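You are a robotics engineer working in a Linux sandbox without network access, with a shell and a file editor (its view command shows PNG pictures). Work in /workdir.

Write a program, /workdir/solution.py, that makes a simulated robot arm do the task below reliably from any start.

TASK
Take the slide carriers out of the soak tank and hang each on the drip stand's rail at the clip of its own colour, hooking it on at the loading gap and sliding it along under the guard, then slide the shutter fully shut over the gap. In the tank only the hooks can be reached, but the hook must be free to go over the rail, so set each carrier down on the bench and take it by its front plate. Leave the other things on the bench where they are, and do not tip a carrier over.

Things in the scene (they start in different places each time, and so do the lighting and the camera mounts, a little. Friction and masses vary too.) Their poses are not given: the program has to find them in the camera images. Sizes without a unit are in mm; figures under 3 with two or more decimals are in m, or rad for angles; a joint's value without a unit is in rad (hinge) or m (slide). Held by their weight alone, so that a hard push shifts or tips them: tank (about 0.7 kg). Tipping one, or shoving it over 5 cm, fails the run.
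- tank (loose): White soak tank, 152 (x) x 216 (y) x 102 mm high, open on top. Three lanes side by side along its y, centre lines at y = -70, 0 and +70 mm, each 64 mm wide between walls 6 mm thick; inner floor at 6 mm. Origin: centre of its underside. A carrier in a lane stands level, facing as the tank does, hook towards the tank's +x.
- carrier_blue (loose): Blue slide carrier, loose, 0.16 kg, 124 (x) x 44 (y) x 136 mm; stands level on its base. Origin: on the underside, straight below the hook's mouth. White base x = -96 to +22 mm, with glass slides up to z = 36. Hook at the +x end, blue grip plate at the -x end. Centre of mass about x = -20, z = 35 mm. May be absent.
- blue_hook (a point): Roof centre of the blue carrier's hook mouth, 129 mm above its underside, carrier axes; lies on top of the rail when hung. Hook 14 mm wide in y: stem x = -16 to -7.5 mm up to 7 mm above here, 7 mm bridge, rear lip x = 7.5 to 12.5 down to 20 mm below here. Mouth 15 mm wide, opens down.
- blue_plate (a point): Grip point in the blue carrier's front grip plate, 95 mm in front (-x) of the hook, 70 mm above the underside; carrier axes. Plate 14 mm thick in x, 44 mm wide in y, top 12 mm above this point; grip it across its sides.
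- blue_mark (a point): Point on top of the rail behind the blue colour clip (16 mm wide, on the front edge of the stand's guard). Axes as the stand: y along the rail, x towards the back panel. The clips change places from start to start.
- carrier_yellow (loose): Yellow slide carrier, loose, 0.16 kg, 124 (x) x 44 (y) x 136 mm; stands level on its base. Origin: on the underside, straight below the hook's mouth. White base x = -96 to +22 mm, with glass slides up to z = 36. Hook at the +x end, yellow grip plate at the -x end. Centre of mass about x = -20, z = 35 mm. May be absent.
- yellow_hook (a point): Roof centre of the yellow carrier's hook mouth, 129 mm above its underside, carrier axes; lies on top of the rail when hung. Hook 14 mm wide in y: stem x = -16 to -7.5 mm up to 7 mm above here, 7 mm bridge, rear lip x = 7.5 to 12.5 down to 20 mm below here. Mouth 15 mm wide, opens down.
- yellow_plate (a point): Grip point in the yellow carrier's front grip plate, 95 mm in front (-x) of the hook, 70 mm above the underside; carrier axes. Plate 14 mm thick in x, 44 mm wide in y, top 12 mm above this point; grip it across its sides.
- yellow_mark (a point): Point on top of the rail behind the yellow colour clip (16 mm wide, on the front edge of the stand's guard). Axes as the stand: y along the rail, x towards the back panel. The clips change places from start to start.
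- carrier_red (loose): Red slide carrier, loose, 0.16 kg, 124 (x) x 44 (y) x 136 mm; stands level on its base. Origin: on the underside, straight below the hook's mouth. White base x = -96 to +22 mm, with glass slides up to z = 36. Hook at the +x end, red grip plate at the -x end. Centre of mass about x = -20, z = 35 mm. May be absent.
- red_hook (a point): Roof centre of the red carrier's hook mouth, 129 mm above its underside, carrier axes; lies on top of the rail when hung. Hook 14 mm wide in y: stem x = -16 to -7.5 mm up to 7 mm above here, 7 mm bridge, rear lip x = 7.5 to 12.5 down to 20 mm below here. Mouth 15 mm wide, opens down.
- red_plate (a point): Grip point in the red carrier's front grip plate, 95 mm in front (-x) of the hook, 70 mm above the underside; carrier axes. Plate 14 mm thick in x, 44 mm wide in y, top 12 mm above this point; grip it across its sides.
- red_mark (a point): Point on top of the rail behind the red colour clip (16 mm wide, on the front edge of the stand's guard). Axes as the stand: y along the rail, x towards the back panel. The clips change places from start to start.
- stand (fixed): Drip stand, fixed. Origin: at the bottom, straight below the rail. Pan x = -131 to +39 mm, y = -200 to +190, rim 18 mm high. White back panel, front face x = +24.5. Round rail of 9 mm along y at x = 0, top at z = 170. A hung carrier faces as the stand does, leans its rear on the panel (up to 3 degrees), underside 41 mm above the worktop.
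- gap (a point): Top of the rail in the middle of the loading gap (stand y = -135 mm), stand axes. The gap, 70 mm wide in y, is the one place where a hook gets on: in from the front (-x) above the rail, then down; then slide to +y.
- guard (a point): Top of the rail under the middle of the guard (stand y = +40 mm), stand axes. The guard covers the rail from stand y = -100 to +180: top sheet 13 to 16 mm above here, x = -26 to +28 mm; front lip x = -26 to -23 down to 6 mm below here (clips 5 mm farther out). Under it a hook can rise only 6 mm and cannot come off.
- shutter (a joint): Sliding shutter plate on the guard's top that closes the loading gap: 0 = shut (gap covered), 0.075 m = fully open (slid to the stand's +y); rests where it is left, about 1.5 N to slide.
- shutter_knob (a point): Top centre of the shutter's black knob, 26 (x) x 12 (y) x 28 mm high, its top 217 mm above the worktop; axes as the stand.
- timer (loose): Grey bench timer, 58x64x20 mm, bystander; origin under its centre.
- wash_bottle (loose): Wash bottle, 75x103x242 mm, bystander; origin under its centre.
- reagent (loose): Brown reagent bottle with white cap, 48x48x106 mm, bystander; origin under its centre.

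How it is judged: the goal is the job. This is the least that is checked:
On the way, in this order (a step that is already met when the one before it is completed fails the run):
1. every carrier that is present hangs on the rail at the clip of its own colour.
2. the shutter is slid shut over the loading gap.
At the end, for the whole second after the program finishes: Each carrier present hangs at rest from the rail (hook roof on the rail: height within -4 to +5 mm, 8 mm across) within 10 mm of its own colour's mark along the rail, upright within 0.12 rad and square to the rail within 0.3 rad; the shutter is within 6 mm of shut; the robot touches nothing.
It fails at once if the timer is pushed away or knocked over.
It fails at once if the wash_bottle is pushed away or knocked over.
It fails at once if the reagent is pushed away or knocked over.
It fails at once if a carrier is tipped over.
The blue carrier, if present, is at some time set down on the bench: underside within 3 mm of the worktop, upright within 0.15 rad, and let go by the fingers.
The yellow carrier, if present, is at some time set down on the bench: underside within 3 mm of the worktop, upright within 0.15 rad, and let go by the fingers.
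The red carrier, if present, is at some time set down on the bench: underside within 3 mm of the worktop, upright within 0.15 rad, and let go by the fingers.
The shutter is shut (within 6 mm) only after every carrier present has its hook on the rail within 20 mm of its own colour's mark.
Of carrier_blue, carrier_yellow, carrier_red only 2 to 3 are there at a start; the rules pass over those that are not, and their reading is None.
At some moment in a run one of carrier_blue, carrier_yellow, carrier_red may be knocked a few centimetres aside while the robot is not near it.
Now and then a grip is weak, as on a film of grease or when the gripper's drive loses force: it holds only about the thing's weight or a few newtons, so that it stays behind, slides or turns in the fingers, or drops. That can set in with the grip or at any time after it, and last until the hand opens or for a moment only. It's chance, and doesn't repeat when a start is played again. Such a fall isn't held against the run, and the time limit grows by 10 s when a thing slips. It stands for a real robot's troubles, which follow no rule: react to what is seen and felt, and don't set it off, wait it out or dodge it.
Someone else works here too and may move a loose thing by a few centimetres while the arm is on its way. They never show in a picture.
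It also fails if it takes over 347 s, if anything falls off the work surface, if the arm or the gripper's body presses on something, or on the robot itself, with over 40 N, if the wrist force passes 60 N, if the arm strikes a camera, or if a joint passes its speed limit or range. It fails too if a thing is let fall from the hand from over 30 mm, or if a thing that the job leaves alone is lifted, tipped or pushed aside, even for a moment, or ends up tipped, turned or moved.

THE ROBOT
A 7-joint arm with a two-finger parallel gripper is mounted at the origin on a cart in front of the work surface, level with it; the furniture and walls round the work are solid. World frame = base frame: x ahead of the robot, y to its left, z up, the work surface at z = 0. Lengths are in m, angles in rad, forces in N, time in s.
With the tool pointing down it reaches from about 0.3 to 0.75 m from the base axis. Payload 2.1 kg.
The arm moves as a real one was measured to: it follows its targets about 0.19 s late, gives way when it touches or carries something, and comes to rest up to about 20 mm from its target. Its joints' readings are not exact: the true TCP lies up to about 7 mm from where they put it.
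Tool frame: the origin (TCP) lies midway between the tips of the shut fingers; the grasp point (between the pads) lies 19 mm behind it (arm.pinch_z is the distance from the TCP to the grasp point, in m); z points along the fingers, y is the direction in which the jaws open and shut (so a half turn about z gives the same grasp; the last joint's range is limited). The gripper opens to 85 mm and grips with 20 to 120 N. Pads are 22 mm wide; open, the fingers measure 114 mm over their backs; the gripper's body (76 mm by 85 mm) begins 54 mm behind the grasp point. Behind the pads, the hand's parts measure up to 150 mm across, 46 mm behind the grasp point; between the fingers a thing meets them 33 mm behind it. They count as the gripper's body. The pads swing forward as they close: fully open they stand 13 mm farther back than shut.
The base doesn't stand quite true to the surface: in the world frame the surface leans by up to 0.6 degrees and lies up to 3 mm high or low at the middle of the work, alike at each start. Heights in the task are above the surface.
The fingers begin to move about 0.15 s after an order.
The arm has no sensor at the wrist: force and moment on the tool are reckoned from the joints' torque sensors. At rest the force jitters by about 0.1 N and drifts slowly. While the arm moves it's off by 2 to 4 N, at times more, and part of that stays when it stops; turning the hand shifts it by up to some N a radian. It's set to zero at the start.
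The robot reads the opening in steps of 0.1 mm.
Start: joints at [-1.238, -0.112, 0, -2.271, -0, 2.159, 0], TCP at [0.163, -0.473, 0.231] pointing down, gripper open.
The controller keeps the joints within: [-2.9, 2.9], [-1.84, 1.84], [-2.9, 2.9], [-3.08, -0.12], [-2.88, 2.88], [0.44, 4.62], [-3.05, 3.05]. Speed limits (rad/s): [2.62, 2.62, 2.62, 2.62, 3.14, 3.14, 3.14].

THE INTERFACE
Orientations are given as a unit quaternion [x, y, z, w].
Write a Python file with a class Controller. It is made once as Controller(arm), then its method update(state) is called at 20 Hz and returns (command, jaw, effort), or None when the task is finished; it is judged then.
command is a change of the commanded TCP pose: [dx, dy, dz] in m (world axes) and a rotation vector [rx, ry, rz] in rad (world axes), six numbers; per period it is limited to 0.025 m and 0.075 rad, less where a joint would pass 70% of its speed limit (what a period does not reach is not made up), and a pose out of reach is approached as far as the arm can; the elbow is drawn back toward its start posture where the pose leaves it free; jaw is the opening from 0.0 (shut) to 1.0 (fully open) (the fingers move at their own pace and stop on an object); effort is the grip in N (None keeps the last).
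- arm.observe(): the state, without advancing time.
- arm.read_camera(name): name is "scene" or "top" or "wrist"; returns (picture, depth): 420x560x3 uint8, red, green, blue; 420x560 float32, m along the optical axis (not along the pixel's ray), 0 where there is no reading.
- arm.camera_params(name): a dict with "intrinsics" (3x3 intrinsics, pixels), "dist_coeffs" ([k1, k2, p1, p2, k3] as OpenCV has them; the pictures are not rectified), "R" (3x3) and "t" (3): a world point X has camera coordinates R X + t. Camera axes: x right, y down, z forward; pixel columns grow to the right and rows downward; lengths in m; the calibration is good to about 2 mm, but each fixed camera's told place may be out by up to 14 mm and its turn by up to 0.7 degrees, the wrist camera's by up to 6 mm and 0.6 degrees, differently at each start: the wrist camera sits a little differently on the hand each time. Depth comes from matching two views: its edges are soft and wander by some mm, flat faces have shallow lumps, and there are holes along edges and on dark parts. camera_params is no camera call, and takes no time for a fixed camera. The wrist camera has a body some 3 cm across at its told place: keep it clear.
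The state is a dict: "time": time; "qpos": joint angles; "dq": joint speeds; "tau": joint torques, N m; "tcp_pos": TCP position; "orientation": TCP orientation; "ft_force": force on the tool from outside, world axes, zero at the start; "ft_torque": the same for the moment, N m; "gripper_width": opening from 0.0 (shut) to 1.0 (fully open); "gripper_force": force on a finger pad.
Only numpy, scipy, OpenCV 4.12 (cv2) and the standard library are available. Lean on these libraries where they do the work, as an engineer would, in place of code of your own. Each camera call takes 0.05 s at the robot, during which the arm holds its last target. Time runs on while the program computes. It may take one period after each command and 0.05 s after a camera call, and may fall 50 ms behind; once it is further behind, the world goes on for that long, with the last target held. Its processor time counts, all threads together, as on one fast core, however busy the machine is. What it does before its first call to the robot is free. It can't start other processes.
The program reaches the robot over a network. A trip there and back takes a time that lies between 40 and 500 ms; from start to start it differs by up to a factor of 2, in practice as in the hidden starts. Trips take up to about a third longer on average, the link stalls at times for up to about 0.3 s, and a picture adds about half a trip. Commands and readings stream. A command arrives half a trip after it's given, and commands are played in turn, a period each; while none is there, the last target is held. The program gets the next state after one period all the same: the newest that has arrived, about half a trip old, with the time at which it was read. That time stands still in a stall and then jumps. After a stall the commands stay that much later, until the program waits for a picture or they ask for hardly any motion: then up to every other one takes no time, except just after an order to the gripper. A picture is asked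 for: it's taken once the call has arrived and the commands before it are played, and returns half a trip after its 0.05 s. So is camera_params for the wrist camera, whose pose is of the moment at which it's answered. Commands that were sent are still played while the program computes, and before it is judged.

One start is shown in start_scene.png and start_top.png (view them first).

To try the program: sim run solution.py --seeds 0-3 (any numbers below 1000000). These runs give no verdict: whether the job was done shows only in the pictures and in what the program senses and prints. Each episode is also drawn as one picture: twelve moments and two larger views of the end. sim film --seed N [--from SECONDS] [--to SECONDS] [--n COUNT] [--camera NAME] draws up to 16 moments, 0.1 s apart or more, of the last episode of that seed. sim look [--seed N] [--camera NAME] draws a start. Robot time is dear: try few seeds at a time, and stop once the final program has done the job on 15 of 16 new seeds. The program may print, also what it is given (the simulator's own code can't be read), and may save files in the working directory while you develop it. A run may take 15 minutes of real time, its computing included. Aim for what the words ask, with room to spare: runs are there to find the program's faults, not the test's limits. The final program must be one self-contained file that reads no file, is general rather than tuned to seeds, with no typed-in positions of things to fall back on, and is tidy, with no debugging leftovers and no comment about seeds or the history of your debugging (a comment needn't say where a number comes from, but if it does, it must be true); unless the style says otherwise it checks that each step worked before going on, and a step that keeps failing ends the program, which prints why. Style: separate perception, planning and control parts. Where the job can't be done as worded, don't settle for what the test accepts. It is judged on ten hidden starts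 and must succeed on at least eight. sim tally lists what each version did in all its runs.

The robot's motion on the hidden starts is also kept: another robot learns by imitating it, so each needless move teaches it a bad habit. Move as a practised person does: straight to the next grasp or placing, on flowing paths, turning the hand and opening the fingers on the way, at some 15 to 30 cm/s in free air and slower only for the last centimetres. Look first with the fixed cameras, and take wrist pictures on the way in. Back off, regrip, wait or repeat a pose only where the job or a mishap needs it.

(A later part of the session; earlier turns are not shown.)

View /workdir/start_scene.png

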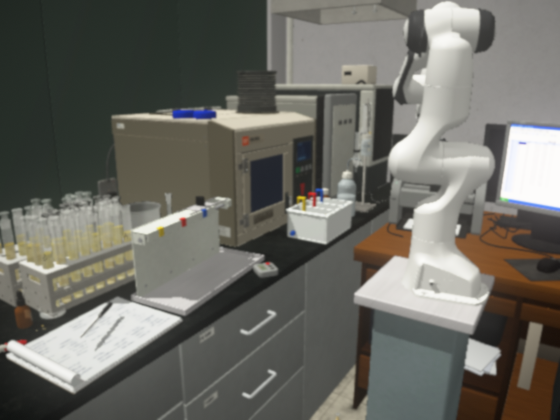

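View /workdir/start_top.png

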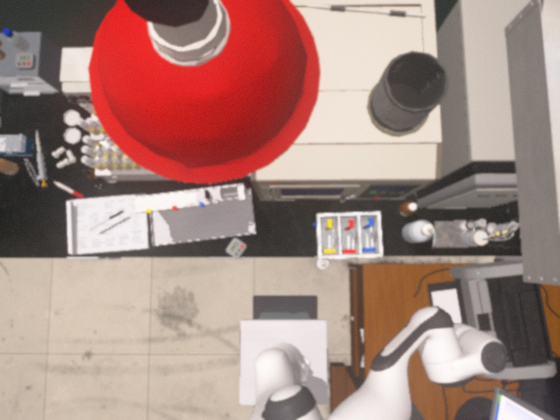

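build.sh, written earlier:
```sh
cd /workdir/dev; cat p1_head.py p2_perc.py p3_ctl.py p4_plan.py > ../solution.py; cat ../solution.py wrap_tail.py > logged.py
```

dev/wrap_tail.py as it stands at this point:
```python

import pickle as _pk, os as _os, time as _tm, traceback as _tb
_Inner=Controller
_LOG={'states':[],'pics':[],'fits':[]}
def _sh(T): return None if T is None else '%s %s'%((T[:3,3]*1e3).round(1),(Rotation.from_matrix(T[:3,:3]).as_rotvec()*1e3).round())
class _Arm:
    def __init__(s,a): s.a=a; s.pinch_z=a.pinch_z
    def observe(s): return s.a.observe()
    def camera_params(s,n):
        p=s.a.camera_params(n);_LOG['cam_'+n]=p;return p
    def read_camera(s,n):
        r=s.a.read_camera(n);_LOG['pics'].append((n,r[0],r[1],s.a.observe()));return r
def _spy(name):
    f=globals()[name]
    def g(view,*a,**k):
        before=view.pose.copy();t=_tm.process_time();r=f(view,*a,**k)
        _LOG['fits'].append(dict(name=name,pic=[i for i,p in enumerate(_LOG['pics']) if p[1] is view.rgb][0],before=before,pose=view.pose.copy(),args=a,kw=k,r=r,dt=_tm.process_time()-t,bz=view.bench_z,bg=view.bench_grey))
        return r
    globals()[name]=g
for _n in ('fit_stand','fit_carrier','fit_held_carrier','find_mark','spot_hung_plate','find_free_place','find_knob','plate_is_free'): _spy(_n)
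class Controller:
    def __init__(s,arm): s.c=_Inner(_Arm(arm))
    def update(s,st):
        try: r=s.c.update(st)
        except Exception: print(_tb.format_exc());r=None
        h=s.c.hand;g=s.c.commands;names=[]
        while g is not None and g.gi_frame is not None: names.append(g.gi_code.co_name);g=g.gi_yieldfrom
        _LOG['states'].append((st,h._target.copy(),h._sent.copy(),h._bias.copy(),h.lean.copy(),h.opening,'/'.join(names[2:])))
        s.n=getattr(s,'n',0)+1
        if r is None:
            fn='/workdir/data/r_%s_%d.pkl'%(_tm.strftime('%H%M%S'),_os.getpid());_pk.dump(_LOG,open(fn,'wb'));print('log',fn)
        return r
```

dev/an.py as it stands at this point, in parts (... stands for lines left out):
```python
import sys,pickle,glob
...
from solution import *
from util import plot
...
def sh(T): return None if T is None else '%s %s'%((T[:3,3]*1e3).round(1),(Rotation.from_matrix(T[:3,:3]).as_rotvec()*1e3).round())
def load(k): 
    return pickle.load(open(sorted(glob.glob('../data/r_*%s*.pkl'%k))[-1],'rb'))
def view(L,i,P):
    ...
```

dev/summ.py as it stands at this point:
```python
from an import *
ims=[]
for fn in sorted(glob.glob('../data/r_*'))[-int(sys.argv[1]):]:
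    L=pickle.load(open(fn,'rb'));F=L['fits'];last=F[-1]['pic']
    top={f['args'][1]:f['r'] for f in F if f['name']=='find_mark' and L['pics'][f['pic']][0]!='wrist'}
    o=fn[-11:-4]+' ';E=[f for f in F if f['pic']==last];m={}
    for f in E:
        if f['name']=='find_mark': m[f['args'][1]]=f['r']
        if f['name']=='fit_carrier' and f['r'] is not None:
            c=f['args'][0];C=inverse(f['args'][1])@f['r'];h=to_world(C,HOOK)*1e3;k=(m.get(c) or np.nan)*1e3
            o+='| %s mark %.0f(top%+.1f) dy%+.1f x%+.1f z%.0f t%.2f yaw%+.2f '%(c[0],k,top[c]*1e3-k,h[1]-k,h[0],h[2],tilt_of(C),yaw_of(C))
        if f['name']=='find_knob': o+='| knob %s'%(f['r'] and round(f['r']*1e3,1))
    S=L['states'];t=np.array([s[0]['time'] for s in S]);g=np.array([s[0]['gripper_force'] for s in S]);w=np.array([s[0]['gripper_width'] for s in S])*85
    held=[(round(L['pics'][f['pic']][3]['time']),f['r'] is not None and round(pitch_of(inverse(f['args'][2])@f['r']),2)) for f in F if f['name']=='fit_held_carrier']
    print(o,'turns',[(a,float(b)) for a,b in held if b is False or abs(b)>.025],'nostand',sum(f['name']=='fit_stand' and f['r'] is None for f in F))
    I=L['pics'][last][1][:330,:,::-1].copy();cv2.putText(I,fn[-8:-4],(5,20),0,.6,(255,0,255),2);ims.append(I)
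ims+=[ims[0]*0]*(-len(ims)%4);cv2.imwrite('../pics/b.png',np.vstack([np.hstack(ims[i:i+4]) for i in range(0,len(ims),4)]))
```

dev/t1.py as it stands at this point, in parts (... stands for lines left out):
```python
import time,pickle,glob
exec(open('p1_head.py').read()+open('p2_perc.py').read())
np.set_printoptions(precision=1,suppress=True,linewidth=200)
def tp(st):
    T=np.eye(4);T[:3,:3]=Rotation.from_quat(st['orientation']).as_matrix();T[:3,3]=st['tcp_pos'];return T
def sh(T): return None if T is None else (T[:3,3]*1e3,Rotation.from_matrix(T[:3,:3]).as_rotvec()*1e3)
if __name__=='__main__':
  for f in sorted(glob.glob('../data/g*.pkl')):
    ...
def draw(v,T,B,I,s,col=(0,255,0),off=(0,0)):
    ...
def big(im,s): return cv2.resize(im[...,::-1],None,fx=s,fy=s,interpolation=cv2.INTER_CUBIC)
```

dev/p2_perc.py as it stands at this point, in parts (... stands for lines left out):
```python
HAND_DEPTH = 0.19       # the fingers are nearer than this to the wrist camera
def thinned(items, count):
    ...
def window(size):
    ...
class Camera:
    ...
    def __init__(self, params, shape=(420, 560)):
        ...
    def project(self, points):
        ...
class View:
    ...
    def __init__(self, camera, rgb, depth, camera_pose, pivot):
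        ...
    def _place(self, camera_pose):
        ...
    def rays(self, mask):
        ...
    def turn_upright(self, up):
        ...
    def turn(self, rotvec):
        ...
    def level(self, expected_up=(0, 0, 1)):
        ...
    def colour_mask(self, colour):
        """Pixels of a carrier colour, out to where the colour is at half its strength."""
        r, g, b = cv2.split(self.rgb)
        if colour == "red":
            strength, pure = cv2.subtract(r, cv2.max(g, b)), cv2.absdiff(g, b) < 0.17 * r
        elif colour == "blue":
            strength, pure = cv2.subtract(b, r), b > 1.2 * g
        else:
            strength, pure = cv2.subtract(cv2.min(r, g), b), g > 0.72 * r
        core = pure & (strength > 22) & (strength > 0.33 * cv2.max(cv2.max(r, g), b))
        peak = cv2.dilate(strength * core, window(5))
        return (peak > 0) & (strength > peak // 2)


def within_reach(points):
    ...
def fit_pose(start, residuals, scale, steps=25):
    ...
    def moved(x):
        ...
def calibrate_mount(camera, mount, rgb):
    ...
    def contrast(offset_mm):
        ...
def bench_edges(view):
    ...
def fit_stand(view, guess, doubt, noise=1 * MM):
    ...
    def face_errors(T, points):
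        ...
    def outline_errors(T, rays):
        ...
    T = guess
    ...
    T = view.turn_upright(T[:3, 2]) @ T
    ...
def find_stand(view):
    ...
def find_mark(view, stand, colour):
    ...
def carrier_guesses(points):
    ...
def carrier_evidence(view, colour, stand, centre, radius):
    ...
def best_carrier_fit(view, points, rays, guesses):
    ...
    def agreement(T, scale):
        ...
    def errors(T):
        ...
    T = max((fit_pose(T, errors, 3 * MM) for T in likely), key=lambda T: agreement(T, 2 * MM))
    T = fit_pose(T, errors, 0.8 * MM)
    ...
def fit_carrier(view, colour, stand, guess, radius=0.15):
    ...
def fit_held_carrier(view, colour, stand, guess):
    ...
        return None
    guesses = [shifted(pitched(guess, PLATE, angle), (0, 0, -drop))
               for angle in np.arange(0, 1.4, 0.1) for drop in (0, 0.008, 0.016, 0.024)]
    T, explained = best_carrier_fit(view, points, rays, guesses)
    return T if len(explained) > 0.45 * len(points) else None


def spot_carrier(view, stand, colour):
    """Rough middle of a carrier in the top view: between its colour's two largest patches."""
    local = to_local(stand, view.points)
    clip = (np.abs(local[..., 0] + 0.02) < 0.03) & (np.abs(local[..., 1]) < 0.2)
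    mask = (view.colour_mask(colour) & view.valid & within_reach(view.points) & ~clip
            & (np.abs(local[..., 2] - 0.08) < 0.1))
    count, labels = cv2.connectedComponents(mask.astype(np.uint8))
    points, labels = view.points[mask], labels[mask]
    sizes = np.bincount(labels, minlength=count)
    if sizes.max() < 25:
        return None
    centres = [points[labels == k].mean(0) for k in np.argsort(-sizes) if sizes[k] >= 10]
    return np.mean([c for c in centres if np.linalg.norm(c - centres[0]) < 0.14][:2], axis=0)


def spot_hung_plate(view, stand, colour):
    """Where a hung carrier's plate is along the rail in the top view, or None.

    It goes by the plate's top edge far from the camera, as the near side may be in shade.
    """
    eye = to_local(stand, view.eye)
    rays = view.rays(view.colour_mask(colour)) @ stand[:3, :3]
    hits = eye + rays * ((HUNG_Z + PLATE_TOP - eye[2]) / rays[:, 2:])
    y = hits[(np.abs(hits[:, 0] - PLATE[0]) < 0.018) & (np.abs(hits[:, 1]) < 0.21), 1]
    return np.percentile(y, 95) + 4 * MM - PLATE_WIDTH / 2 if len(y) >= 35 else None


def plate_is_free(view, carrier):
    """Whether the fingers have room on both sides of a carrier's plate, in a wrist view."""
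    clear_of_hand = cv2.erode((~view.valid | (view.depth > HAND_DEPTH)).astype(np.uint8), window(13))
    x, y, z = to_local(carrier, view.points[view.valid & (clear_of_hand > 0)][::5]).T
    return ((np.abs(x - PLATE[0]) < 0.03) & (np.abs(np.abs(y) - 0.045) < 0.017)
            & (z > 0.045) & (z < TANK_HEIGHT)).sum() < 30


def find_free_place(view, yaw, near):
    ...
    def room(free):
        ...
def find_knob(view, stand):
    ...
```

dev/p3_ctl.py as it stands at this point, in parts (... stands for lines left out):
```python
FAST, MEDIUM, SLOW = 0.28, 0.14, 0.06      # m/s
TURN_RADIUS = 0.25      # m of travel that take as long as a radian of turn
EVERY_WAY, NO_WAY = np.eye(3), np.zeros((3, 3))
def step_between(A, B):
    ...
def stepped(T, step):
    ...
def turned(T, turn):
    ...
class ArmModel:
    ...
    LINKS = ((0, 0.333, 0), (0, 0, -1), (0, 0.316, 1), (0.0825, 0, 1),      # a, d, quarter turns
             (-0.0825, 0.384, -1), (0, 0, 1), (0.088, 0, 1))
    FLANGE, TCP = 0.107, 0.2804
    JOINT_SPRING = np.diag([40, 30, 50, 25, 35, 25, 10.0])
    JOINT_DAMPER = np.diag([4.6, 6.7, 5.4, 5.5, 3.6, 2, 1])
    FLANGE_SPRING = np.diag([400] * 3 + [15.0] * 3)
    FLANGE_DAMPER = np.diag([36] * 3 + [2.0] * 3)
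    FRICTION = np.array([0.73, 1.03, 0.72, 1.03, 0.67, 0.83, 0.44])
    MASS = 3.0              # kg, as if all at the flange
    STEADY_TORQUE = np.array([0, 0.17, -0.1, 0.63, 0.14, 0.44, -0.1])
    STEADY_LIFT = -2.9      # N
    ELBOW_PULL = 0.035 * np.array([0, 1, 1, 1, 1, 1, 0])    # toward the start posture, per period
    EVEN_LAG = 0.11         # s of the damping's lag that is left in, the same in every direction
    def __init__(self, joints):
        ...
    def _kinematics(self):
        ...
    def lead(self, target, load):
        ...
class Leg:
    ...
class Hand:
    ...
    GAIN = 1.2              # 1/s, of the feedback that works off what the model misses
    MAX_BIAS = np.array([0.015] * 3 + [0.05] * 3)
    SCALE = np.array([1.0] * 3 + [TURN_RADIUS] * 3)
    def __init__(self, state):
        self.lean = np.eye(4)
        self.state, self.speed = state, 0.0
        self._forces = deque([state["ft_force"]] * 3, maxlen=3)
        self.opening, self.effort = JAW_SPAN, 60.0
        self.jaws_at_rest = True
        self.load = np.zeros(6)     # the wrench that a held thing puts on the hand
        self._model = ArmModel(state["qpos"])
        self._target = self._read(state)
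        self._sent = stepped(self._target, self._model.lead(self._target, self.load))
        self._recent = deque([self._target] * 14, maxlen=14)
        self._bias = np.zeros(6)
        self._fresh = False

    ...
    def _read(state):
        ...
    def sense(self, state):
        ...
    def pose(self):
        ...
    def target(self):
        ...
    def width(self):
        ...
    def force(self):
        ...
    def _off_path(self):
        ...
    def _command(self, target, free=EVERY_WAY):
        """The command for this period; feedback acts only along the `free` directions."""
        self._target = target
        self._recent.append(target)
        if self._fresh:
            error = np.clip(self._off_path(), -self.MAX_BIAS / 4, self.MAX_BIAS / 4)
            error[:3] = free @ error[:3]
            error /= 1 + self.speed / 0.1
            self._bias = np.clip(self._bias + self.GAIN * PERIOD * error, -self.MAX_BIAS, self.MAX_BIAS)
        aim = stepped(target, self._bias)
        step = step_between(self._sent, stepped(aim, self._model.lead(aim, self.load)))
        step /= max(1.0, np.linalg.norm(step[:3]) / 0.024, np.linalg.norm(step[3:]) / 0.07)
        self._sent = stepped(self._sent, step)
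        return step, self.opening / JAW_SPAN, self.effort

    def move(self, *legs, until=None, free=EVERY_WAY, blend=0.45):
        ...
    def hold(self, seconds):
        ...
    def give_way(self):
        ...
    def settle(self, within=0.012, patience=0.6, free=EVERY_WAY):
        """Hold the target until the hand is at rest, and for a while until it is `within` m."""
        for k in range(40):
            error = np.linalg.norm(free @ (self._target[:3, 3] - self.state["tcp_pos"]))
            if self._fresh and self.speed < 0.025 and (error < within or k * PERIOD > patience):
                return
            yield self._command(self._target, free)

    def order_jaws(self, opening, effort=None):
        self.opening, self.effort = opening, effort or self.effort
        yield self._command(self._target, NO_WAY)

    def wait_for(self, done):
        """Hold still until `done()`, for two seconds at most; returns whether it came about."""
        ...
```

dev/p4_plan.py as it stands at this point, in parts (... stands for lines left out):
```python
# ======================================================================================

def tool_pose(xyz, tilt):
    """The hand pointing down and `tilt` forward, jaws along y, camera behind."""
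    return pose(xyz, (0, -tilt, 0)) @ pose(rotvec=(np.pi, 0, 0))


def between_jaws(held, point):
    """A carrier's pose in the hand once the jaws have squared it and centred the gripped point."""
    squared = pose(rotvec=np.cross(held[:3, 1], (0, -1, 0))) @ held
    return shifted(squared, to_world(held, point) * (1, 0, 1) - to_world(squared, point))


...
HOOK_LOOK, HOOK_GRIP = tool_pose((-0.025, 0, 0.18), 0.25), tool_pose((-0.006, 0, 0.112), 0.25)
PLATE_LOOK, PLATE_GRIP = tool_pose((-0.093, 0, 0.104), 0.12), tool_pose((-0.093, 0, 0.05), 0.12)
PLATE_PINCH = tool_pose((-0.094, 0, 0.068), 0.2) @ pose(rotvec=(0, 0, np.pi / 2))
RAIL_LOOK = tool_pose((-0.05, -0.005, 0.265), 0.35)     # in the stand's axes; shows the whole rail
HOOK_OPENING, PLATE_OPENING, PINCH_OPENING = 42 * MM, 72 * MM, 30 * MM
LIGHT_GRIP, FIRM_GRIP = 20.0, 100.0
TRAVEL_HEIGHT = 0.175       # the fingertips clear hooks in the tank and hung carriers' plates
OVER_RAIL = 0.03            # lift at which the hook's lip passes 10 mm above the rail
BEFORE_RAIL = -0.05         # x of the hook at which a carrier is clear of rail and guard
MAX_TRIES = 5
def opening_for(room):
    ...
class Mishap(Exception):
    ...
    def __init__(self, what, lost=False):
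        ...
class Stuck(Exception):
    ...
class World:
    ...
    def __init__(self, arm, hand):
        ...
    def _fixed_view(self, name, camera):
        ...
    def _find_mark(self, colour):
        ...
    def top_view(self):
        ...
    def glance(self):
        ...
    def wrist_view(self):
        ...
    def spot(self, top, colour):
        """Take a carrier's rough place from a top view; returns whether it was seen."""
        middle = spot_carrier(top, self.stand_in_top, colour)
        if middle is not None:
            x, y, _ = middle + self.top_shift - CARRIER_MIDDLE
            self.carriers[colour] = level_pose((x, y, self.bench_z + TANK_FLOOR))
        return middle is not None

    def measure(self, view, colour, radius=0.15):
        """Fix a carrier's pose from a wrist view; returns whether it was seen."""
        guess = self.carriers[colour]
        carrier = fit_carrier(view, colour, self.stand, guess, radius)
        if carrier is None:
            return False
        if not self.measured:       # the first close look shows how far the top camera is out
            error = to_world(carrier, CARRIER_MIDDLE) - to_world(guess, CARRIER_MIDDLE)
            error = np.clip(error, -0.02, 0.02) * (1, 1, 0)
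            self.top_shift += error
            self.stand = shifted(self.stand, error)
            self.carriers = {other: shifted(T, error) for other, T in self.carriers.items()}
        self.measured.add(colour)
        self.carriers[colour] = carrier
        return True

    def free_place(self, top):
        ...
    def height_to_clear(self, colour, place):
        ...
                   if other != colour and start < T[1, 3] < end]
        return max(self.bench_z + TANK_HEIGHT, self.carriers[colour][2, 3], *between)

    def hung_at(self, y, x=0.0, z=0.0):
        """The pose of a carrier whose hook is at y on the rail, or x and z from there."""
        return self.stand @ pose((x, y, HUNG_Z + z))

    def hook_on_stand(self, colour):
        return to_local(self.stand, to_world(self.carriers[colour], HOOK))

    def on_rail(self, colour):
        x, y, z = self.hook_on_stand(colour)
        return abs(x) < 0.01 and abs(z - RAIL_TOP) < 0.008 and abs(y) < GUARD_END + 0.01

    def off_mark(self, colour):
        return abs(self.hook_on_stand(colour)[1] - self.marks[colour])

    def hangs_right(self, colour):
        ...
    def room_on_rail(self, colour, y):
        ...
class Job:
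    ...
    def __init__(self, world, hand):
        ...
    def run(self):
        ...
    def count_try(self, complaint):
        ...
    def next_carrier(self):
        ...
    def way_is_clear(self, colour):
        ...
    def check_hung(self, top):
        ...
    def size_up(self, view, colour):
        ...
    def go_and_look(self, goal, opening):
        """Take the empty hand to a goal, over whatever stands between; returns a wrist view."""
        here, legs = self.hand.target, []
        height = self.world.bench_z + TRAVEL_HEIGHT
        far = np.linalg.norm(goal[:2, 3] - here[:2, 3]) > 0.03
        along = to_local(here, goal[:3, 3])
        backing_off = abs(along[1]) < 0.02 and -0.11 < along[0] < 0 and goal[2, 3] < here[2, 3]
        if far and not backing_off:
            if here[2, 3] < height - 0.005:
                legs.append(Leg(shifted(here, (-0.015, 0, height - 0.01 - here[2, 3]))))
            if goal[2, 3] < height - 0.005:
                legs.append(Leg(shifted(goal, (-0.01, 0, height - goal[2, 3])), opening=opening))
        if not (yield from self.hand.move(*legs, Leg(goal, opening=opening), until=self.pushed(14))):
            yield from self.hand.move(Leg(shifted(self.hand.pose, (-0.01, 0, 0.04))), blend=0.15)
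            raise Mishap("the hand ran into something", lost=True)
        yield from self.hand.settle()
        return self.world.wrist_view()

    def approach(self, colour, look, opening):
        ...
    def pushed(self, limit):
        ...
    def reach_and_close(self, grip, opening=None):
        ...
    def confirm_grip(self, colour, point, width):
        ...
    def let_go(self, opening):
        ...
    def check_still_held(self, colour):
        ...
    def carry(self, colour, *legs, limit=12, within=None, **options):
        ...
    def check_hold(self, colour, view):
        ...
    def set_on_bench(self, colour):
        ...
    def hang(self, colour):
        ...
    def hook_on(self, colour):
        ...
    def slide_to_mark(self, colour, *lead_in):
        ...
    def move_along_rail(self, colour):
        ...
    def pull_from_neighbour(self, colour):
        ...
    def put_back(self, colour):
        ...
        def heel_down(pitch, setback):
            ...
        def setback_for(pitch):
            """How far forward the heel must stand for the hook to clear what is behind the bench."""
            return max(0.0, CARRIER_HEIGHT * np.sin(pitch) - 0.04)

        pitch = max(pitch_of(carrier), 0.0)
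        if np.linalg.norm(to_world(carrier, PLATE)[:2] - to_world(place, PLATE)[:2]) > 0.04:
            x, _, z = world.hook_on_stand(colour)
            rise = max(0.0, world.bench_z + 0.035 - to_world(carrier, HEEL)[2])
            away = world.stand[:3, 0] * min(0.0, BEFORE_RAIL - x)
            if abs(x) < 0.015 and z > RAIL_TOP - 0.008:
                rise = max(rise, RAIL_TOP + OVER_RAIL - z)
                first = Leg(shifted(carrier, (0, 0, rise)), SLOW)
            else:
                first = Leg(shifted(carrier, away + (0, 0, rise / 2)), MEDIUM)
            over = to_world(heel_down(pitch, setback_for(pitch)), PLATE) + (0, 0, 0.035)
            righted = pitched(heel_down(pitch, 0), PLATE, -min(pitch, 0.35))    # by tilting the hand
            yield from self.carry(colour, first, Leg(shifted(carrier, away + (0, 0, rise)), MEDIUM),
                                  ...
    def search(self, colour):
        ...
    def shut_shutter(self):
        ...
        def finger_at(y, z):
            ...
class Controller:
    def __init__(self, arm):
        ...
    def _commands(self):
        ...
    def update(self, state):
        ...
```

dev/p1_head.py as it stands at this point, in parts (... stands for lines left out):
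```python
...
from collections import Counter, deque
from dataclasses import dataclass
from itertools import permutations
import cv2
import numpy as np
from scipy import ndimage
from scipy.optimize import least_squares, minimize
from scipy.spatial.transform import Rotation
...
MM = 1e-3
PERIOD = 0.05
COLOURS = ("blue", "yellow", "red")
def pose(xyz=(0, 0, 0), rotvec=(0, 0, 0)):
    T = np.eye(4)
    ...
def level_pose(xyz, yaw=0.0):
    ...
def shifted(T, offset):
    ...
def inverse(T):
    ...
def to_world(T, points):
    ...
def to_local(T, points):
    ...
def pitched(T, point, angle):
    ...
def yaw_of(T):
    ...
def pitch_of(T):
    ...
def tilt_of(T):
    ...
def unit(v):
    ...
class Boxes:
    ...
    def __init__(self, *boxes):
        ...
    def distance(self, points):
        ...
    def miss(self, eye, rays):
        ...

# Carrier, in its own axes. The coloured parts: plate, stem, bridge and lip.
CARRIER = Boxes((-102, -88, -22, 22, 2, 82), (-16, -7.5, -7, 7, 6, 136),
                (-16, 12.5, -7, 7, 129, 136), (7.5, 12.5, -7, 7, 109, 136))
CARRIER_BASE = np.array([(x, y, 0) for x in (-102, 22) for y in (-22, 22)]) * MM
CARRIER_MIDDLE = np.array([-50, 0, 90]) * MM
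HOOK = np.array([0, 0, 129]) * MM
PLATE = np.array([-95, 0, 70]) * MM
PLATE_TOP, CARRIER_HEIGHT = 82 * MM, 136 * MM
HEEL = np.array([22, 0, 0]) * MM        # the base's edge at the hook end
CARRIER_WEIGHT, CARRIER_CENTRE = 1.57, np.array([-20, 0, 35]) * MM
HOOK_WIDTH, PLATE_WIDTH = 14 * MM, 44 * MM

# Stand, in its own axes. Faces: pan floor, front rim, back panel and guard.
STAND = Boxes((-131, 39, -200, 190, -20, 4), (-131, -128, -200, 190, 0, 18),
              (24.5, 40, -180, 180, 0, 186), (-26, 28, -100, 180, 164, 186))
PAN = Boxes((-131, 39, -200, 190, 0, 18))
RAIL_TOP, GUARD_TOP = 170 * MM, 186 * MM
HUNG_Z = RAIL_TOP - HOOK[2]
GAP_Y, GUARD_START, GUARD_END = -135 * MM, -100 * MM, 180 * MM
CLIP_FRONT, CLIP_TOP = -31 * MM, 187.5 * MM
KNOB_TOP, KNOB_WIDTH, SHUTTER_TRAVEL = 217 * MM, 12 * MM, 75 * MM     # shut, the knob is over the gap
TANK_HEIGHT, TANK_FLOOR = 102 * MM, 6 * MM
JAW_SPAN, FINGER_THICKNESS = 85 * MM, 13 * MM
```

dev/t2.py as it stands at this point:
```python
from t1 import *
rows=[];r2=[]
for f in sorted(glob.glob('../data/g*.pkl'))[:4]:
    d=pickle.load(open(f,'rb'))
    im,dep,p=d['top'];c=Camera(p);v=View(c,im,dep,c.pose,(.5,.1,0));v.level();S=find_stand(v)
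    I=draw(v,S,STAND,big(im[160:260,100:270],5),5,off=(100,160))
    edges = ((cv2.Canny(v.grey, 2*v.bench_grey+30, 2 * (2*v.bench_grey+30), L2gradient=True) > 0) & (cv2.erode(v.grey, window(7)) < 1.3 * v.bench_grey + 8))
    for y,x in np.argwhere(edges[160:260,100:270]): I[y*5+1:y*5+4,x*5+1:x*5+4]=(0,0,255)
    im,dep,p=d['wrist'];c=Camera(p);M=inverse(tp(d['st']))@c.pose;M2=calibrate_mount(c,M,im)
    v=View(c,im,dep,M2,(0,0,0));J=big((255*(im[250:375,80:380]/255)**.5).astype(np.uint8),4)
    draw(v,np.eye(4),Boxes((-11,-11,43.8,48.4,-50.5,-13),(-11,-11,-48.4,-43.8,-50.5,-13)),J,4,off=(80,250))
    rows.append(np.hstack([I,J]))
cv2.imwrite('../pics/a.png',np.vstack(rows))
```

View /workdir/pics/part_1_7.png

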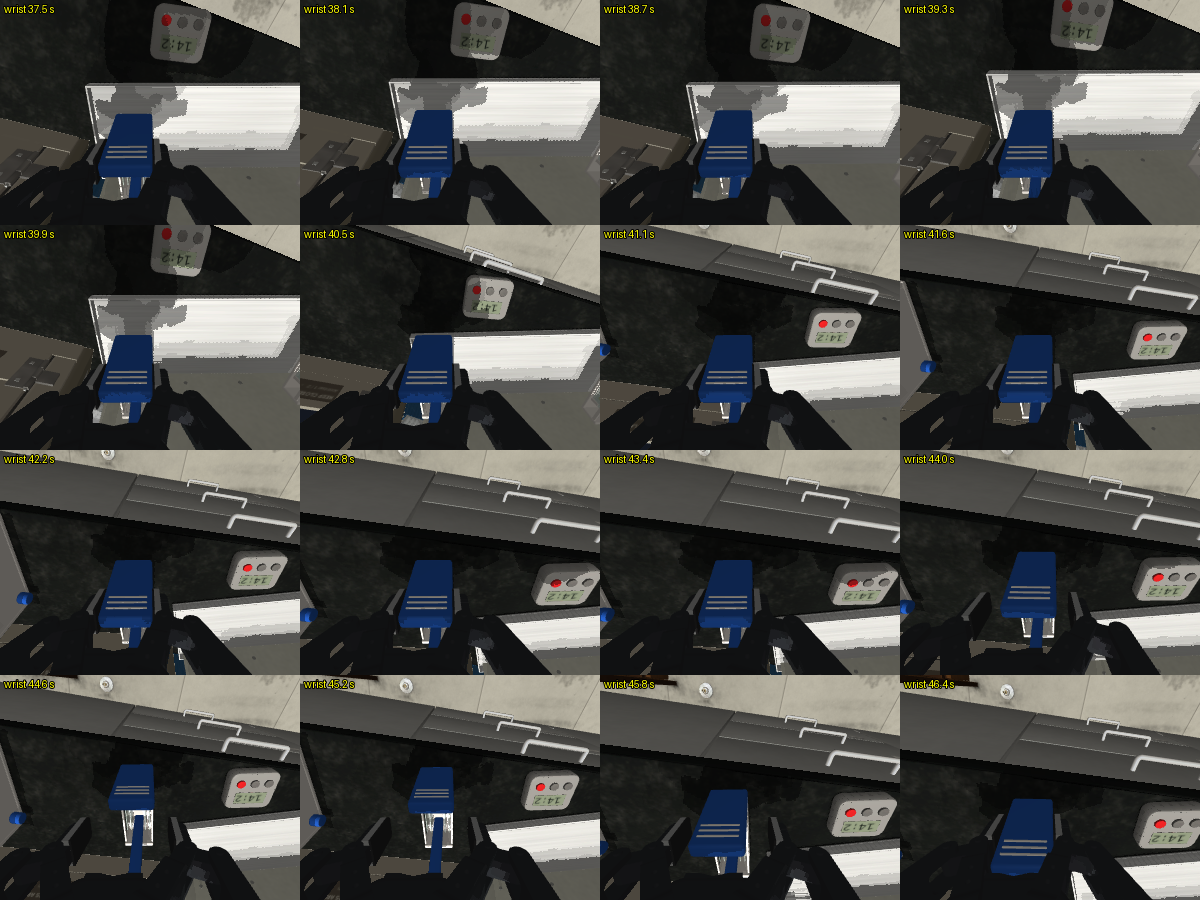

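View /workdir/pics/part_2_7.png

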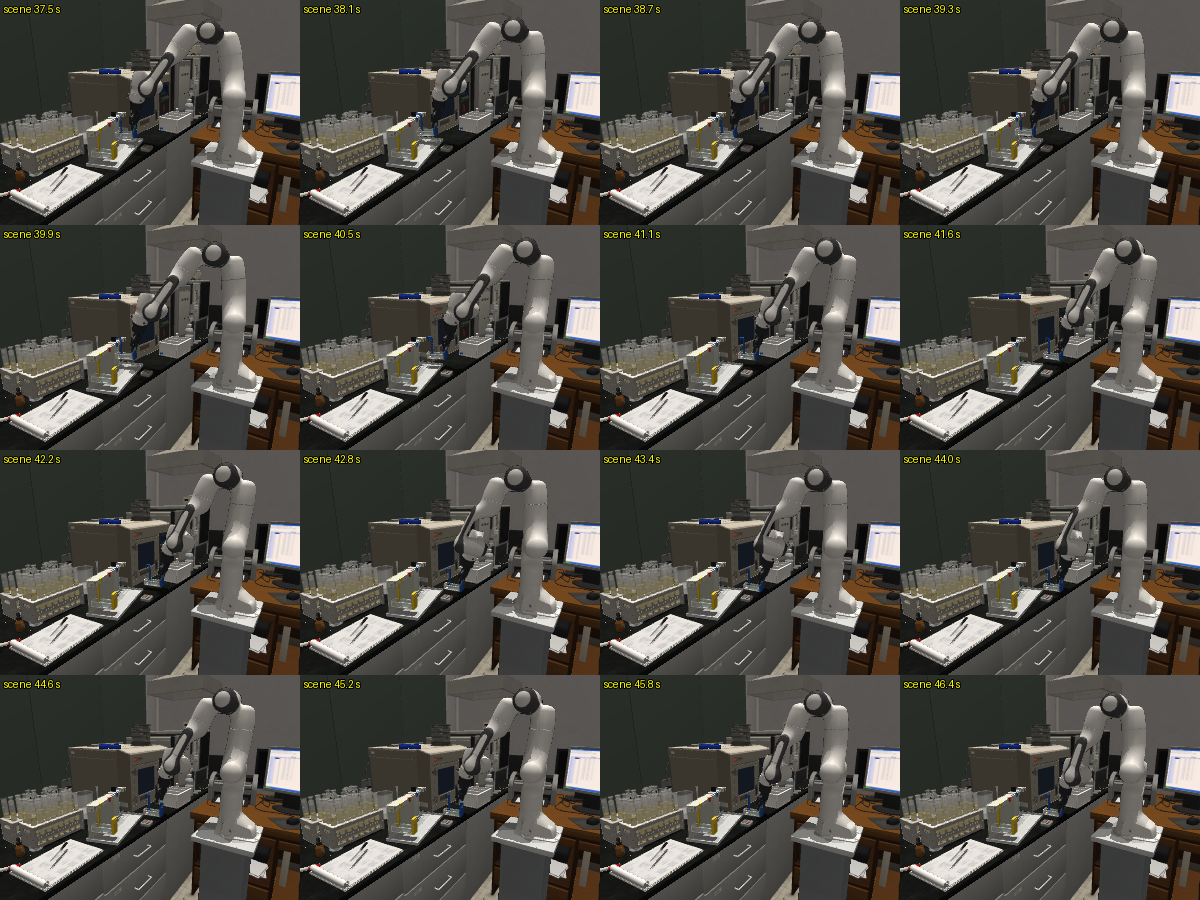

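```bash
cd /workdir; sim film --seed 7 --from 29.5 --to 37.3 --n 16 --camera wrist; cd dev; python3 - <<'E'
s=open('wrap_tail.py').read()
s=s.replace("_LOG={'states':[],'pics':[],'fits':[]}","""_FN='/workdir/data/r_%s_%d.pkl'%(_tm.strftime('%H%M%S'),_os.getpid());_F=open(_FN,'wb');print('log',_FN)
class _L(list):
    def __init__(s,k): s.k=k
    def append(s,x): list.append(s,x);_pk.dump((s.k,x),_F);_F.flush()
_LOG={k:_L(k) for k in('states','pics','fits','cams')}""")
s=s.replace("_LOG['cam_'+n]=p","_LOG['cams'].append((n,p))")
a=s.index("        if r is None:");s=s[:a]+"        return r\n"
open('wrap_tail.py','w').write(s)
s=open('an.py').read()
s=s.replace("""    return pickle.load(open(sorted(glob.glob('../data/r_*%s*.pkl'%k))[-1],'rb'))""","""    return rd(sorted(glob.glob('../data/r_*%s*.pkl'%k))[-1])
def rd(fn):
    f=open(fn,'rb');x=pickle.load(f)
    if isinstance(x,dict): return x
    L={k:[] for k in('states','pics','fits','cams')}
    try:
        while True: L[x[0]].append(x[1]);x=pickle.load(f)
    except Exception: pass
    L.update({'cam_'+n:p for n,p in L['cams']});return L""")
open('an.py','w').write(s)
s=open('summ.py').read().replace("pickle.load(open(fn,'rb'))","rd(fn)");open('summ.py','w').write(s)
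E
cat > t8.py <<'E'
from an import *
for fn in sorted(glob.glob('../data/r_*'))[-8:]:
    L=rd(fn);q=np.array([s[0]['qpos'] for s in L['states']]);print(fn[-8:],'q4min %.2f q6max %.2f q2 %.2f..%.2f q3 %.2f..%.2f'%(q[:,3].min(),q[:,5].max(),q[:,1].min(),q[:,1].max(),q[:,2].min(),q[:,2].max()),[ (f['r'][0]*1e3).round() for f in L['fits'] if f['name']=='find_free_place' and f['r'] is not None])
    n,im,dep,st=L['pics'][1];c=Camera(L['cam_top']);v=View(c,im,dep,c.pose,(.5,0,0));v.level()
    m=v.colour_mask('red')&v.valid&within_reach(v.points)&(v.points[...,2]>-.02)&(v.points[...,2]<.2);k,lab=cv2.connectedComponents(m.astype(np.uint8))
    for i in range(1,k):
        if (lab==i).sum()>6: print('    ',(lab==i).sum(),v.points[lab==i].mean(0)*1e3,im[lab==i].mean(0))
E
python3 t8.py
```

View /workdir/pics/part_3_7.png

```text
picture: /workdir/pics/part_3_7.png
1798.pkl q4min -2.73 q6max 2.91 q2 -0.39..0.49 q3 -0.64..0.44 [np.float64(528.0), np.float64(536.0), np.float64(528.0)]
     14 [ 597.  -348.3  101.2] [84.6 45.  42.6]
     9 [571.4 264.8 145.9] [229.7  92.4  89.4]
     10 [ 500.4 -248.1  118.2] [240.9  92.5  85. ]
     33 [ 411.2 -250.2   75.6] [230.1  84.5  78.7]
     12 [402.5 136.   25.6] [209.8 129.1 128.6]
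1920.pkl q4min -2.72 q6max 2.90 q2 -0.35..0.25 q3 -0.50..0.28 [np.float64(536.0), np.float64(552.0)]
     8 [511.2 448.4 170.4] [244.8 120.  112.9]
     10 [431.5 158.2  27.4] [208.8 118.9 113.7]
1926.pkl q4min -2.75 q6max 2.92 q2 -0.29..0.49 q3 -0.55..0.43 [np.float64(528.0), np.float64(540.0), np.float64(524.0)]
     14 [ 597.  -348.3  101.2] [84.6 45.  42.6]
     9 [571.4 264.8 145.9] [229.7  92.4  89.4]
     10 [ 500.4 -248.1  118.2] [240.9  92.5  85. ]
     33 [ 411.2 -250.2   75.6] [230.1  84.5  78.7]
     12 [402.5 136.   25.6] [209.8 129.1 128.6]
1924.pkl q4min -2.70 q6max 2.91 q2 -0.35..0.34 q3 -0.59..0.27 [np.float64(548.0), np.float64(520.0), np.float64(520.0)]
     19 [ 592.4 -337.    77.8] [65.5 25.9 24.3]
     18 [ 541.1 -458.9   67.3] [94.3 59.2 33.9]
     50 [ 414.4 -164.8   54.4] [224.   91.7  84.3]
     12 [404.5 134.3  11.1] [220.6 143.4 134.1]
1925.pkl q4min -2.73 q6max 2.93 q2 -0.27..0.40 q3 -0.54..0.39 [np.float64(512.0), np.float64(532.0), np.float64(512.0)]
     19 [ 581.7 -333.    66. ] [66.7 30.1 28.7]
     13 [ 496.1 -256.    93.4] [223.8  75.2  70.9]
     37 [ 405.9 -247.5   52.7] [227.8  80.4  75.7]
     8 [406.4 149.1   8. ] [218.8 133.9 129. ]
2052.pkl q4min -2.73 q6max 2.90 q2 -0.29..0.30 q3 -0.51..0.29 [np.float64(552.0), np.float64(520.0), np.float64(524.0)]
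     26 [ 594.  -344.7   92.6] [74.5 31.3 28.1]
     39 [ 412.2 -308.1   72.2] [224.3  79.7  69.6]
     10 [419.6 122.3  25.5] [220.8 138.1 124.5]
2050.pkl q4min -2.76 q6max 2.92 q2 -0.55..0.50 q3 -0.58..0.36 [np.float64(520.0), np.float64(544.0), np.float64(520.0)]
     23 [ 597.6 -344.7   74.1] [83.5 54.8 53.6]
     7 [534.8 469.  165.2] [238.4 129.9 132.3]
     47 [ 539.7 -476.8   61.9] [95.4 66.  48.3]
     13 [ 501.7 -254.   121. ] [232.1  92.5  89.4]
     10 [405.5 141.4  22.3] [217.3 138.2 139.3]
     41 [ 404.6 -248.4   69. ] [225.8  95.   93.2]
2053.pkl q4min -2.67 q6max 2.88 q2 -0.29..0.35 q3 -0.50..0.31 [np.float64(532.0), np.float64(532.0), np.float64(536.0)]
     13 [ 609.9 -333.5   90. ] [65.4 28.1 26.4]
     9 [588.7 261.8 165.7] [222.4  96.7  93.8]
     8 [ 509.8 -190.9  112.3] [221.1  68.1  62.6]
     10 [427.1 140.3  14.4] [216.3 129.8 125.3]
     42 [ 421.5 -195.    72.8] [223.3  86.6  82.6]
```

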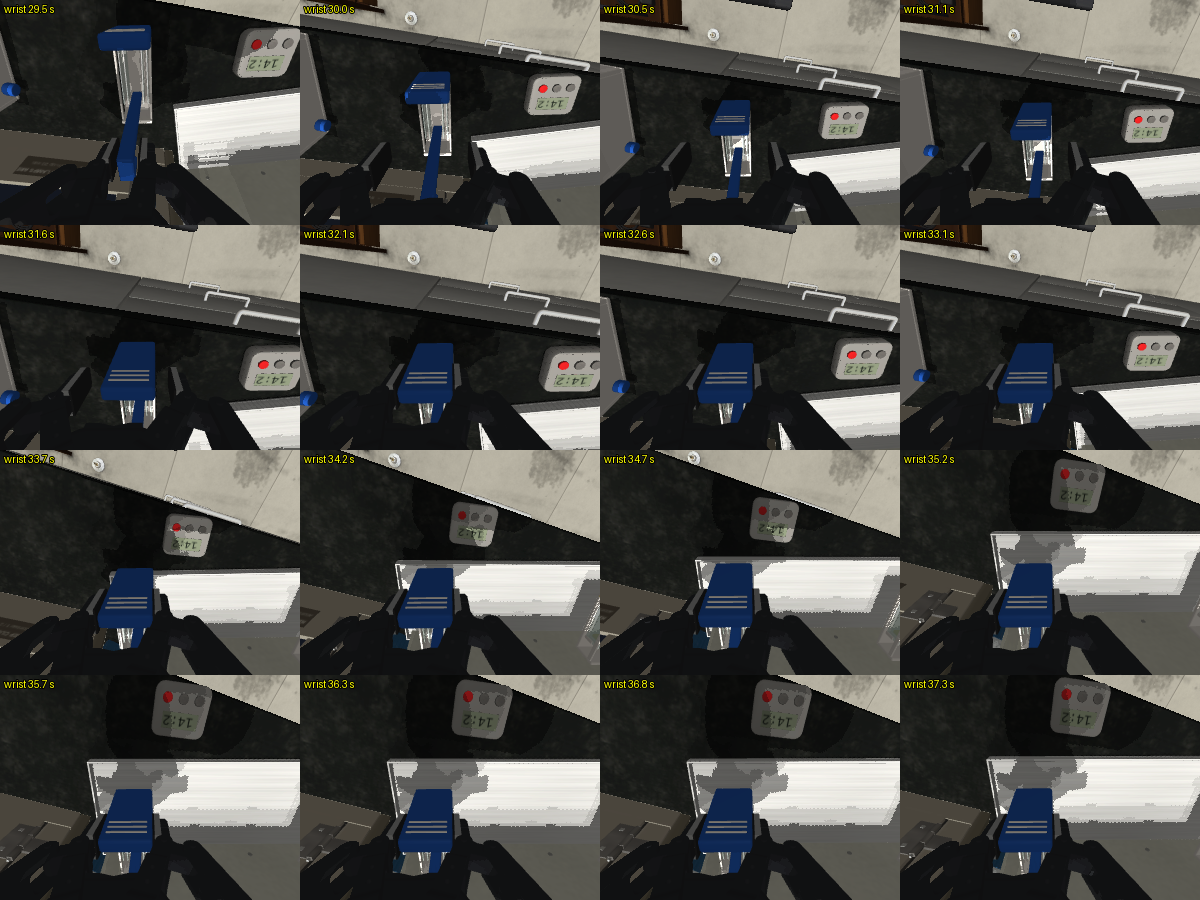

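```bash
cd /workdir/dev; python3 - <<'E'
s=open('p2_perc.py').read()
s=s.replace('''            strength, pure = cv2.subtract(r, cv2.max(g, b)), cv2.absdiff(g, b) < 0.17 * r
''','''            strength = cv2.subtract(r, cv2.max(g, b))
            pure = cv2.absdiff(g, b) < 0.25 * strength
''')
a=s.index('def spot_carrier');b=s.index('def spot_hung_plate')
s=s[:a]+'''def spot_carrier(view, stand, colour):
    """A carrier's rough pose in the top view, from the patches of its plate and its hook, or None."""
    mask = view.colour_mask(colour)
    count, labels = cv2.connectedComponents(mask.astype(np.uint8))
    rays, points, rgb, valid, labels = (view.rays(mask), view.points[mask], view.rgb[mask],
                                        view.valid[mask], labels[mask])
    sizes, patches = np.bincount(labels, minlength=count), []
    for label in np.flatnonzero((sizes >= 8) & (sizes < 400)):
        inside = labels == label
        ray = rays[inside].mean(0)
        place = view.eye + ray * (view.bench_z + 0.1 - view.eye[2]) / ray[2]
        heights = points[inside & valid, 2] - view.bench_z
        x, y, _ = to_local(stand, place)
        at_clips = abs(x + 0.02) < 0.03 and abs(y) < 0.22
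        if (within_reach(place) and not at_clips and np.ptp(rgb[inside].mean(0)) > 65
                and (len(heights) < 5 or -0.02 < np.median(heights) < 0.25)):
            patches.append((sizes[label], place))
    patches.sort(key=lambda patch: -patch[0])
    if not patches or patches[0][0] < 22:
        return None
    plate, heading = patches[0][1], np.array([1.0, 0, 0])
    partners = [place - plate for _, place in patches[1:] if 0.065 < np.linalg.norm(place - plate) < 0.12]
    if partners:
        way = max(partners, key=lambda way: abs(unit(way)[0]))
        plate = plate + way * (way[0] < 0)      # the plate is the end nearer the robot
        if abs(unit(way)[0]) < 0.75:
            heading = unit(way) * np.sign(way[0])
    return level_pose((*(plate - PLATE[0] * heading)[:2], view.bench_z), np.arctan2(heading[1], heading[0]))


'''+s[b:]
open('p2_perc.py','w').write(s)

s=open('p3_ctl.py').read()
s=s.replace('''    def order_jaws(''','''    def rest_in_air(self):
        """Come to rest; if commands were cut short on the way, go on from where the hand really is."""
        yield from self.settle()
        here = self._read(self.state)
        missed = step_between(self._target, here)
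        if np.linalg.norm(missed * self.SCALE) > 0.012:
            self._sent, self._target = stepped(self._sent, missed), here
            self._recent.extend([here] * self._recent.maxlen)
            self._model.joints = np.array(self.state["qpos"])

    def order_jaws(''')
open('p3_ctl.py','w').write(s)

s=open('p4_plan.py').read()
s=s.replace('''        middle = spot_carrier(top, self.stand_in_top, colour)
        if middle is not None:
            x, y, _ = middle + self.top_shift - CARRIER_MIDDLE
            self.carriers[colour] = level_pose((x, y, self.bench_z + TANK_FLOOR))
        return middle is not None
''','''        carrier = spot_carrier(top, self.stand_in_top, colour)
        if carrier is not None:
            self.carriers[colour] = shifted(carrier, self.top_shift + (0, 0, TANK_FLOOR))
        return carrier is not None
''')
s=s.replace('''            error = to_world(carrier, CARRIER_MIDDLE) - to_world(guess, CARRIER_MIDDLE)
''','''            error = to_world(carrier, PLATE) - to_world(guess, PLATE)
''')
s=s.replace('''        if not (yield from self.hand.move(*legs, Leg(goal, opening=opening), until=self.pushed(14))):
            yield from self.hand.move(Leg(shifted(self.hand.pose, (-0.01, 0, 0.04))), blend=0.15)
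            raise Mishap("the hand ran into something", lost=True)
        yield from self.hand.settle()
''','''        blocked = self.pushed(13)
        arrived = yield from self.hand.move(*legs, Leg(goal, opening=opening), until=blocked)
        if arrived:
            yield from self.hand.settle()
        if not arrived or blocked():
            yield from self.hand.move(Leg(shifted(self.hand.pose, (-0.01, 0, 0.04))), blend=0.15)
            yield from self.hand.settle()
            raise Mishap("the hand ran into something", lost=True)
        self.hand.take_stock()
''')
s=s.replace('''            righted = pitched(heel_down(pitch, 0), PLATE, -min(pitch, 0.35))    # by tilting the hand
''','''            # Tilting the hand rights it, if the grip holds again, as far as the elbow can fold.
            spare_tilt = (np.hypot(*to_world(place, PLATE)[:2]) - 0.335) / 0.25 - hand_tilt(hand.pose)
            righted = pitched(heel_down(pitch, 0), PLATE, -np.clip(spare_tilt, -0.3, pitch if pitch < 0.9 else 0))
''')
s=s.replace('''def between_jaws(''','''def hand_tilt(T):
    return np.arcsin(T[2, 0])


def between_jaws(''')
s=s.replace('''    def hook_on_stand(self, colour):
        return to_local(self.stand, to_world(self.carriers[colour], HOOK))
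''','''    def hook_on_stand(self, colour):
        """Where a carrier's hook is in the stand's axes; y is its stem's, which is seen better."""
        hook, stem = to_local(self.stand, to_world(self.carriers[colour], [HOOK, STEM]))
        return np.array([hook[0], stem[1], hook[2]])
''')
open('p4_plan.py','w').write(s)
s=open('p3_ctl.py').read()
s=s.replace('''    def rest_in_air(self):
        """Come to rest; if commands were cut short on the way, go on from where the hand really is."""
        yield from self.settle()
''','''    def take_stock(self):
        """At rest in free air: if commands were cut short on the way, go on from where the hand is."""
''').replace("> 0.012:\n            self._sent","> 0.015:\n            self._sent")
open('p3_ctl.py','w').write(s)
s=open('p1_head.py').read()
s=s.replace("PLATE = np.array","STEM = np.array([-12, 0, 70]) * MM\nPLATE = np.array",1)
open('p1_head.py','w').write(s)
s=open('summ.py').read().replace("h=to_world(C,HOOK)*1e3;","h=to_world(C,HOOK)*1e3;h[1]=to_world(C,STEM)[1]*1e3;");open('summ.py','w').write(s)
E
sh build.sh; cat > t9.py <<'E'
from an import *
def show(im,dep,p,L=None):
    c=Camera(p);v=View(c,im,dep,c.pose,(.5,0,0));v.level();S=find_stand(v);o=''
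    for k in COLOURS:
        T=spot_carrier(v,S,k);o+=' | '+k[0]+(' -' if T is None else ' %.0f %.0f %.2f'%(*T[:2,3]*1e3,yaw_of(T)))
        f=[f['r'] for f in (L['fits'] if L else []) if f['name']=='fit_carrier' and f['args'][0]==k and f['r'] is not None]
        if f and T is not None: o+=' d%s'%((to_world(f[0],PLATE)-to_world(T,PLATE))[:2]*1e3)
    print(o)
for f in sorted(glob.glob('../data/g*')): show(*pickle.load(open(f,'rb'))['top'])
for fn in sorted(glob.glob('../data/r_*'))[-int(sys.argv[1]):]:
    L=rd(fn);show(*L['pics'][1][1:3],L['cam_top'],L)
E
python3 t9.py 7; python3 summ.py 7; cd ..; sim run dev/logged.py --seeds 6-7
```

```text
 | b 498 -280 -0.00 | y - | r 495 -213 -0.00
 | b 504 -309 -0.00 | y 501 -176 -0.00 | r 506 -246 -0.00
 | b 511 -253 -0.00 | y 517 -183 -0.00 | r -
 | b 507 -192 -0.00 | y 504 -328 -0.00 | r 501 -260 -0.00
 | b 502 -223 -0.00 | y 499 -300 -0.00 | r 508 -161 -0.00
 | b 493 -312 -0.00 | y 502 -169 -0.00 | r 500 -243 -0.00
 | b 506 -175 -0.00 | y 499 -312 -0.00 | r 500 -242 -0.00
 | b 511 -277 -0.00 | y 512 -340 -0.00 | r -
 | b 510 -252 -0.00 d[ -3.6 -11.5] | y 516 -182 -0.00 d[-3.1 -8.9] | r -
 | b 503 -309 -0.00 d[2.1 1. ] | y 500 -176 -0.00 d[ 4.7 11.2] | r 505 -246 -0.00 d[-1.4 22.5]
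 | b 504 -223 -0.00 d[ 8.  -3.7] | y 500 -300 -0.00 d[ 8.9 -4.6] | r 509 -161 -0.00 d[ 7.8 -4.1]
 | b 492 -312 -0.00 d[ 18.1 -13.7] | y 502 -169 -0.00 d[18.7 -9. ] | r 500 -242 -0.00 d[18.4 -9.4]
 | b - | y 496 -163 -0.00 d[ 6.7 -1. ] | r 507 -302 -0.00 d[ 8. 15.]
 | b 506 -175 -0.00 d[ 8.6 15.7] | y 498 -312 -0.00 d[5.4 3.9] | r 499 -242 -0.00 d[ 3.5 -2.8]
 | b 527 -333 -0.00 d[-9. -9.] | y 519 -259 -0.00 d[ -8.3 -11.9] | r 516 -192 -0.00 d[-14.1   0. ]
54_1920 | b mark 42(top+1.4) dy-2.4 x-1.2 z172 t0.03 yaw-0.00 | y mark -51(top-0.7) dy-2.1 x+1.6 z170 t0.01 yaw+0.02 | knob -134.5 turns [] nostand 0
04_1926 | b mark 142(top+3.4) dy-0.9 x-2.2 z171 t0.04 yaw-0.03 | y mark 40(top+2.4) dy+0.7 x-0.4 z169 t0.03 yaw+0.00 | r mark -54(top+0.3) dy+1.1 x-0.7 z169 t0.05 yaw-0.01 | knob -135.0 turns [] nostand 0
23_1924 | b mark -47(top-1.2) dy-2.3 x-0.0 z171 t0.02 yaw+0.04 | y mark 49(top-0.2) dy-3.4 x+1.4 z169 t0.02 yaw+0.01 | r mark 140(top+0.2) dy+5.0 x-6.0 z171 t0.06 yaw-0.01 | knob -133.9 turns [] nostand 0
23_1925 | b mark 143(top+3.3) dy-1.6 x-0.7 z171 t0.04 yaw-0.03 | y mark 43(top+2.4) dy-1.0 x+1.1 z170 t0.02 yaw+0.01 | r mark -49(top+0.6) dy+0.2 x+1.0 z170 t0.04 yaw-0.01 | knob -133.4 turns [(11, 0.09), (16, 0.08)] nostand 0
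45_2052 | y mark 45(top+0.7) dy-0.1 x+1.1 z170 t0.02 yaw+0.02 | r mark -52(top-0.9) dy-0.9 x+1.8 z169 t0.01 yaw+0.02 | knob -135.5 turns [] nostand 0
50_2050 | b mark 46(top+1.6) dy-1.6 x-1.0 z171 t0.03 yaw+0.01 | y mark -54(top+0.9) dy+1.7 x-1.1 z170 t0.04 yaw+0.01 | r mark 140(top+3.7) dy+4.5 x-3.9 z171 t0.06 yaw-0.00 | knob -135.0 turns [(57, 0.08)] nostand 0
55_2053 | b mark 49(top-0.1) dy-4.6 x-1.7 z172 t0.03 yaw+0.03 | y mark 139(top+0.9) dy-2.3 x+1.2 z170 t0.01 yaw-0.02 | r mark -45(top-1.3) dy-1.5 x+2.4 z169 t0.04 yaw-0.01 | knob -134.6 turns [(33, 0.1)] nostand 0
seed 6: ran (62.56 s, 0.81 s of it while the program computed)
  peaks (forces smoothed over 0.04 s; joint_speed as a share of its limit): {'wrist_N': 10.75, 'joint_speed': 0.27}; upsets: ['carrier_blue knocked at 20.5 s']
  printed:
    log /workdir/data/r_081300_2280.pkl
seed 7: ran (43.43 s, 0.64 s of it while the program computed)
  peaks (forces smoothed over 0.04 s; joint_speed as a share of its limit): {'wrist_N': 10.63, 'joint_speed': 0.25}; upsets: ['carrier_blue knocked at 35.2 s']
  printed:
    log /workdir/data/r_081300_2282.pkl
    35.8 s, blue: isn't at its clip
seed 6 drawn, picture: /workdir/pics/film_28_6.png
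seed 7 drawn, picture: /workdir/pics/film_28_7.png
2 run
```

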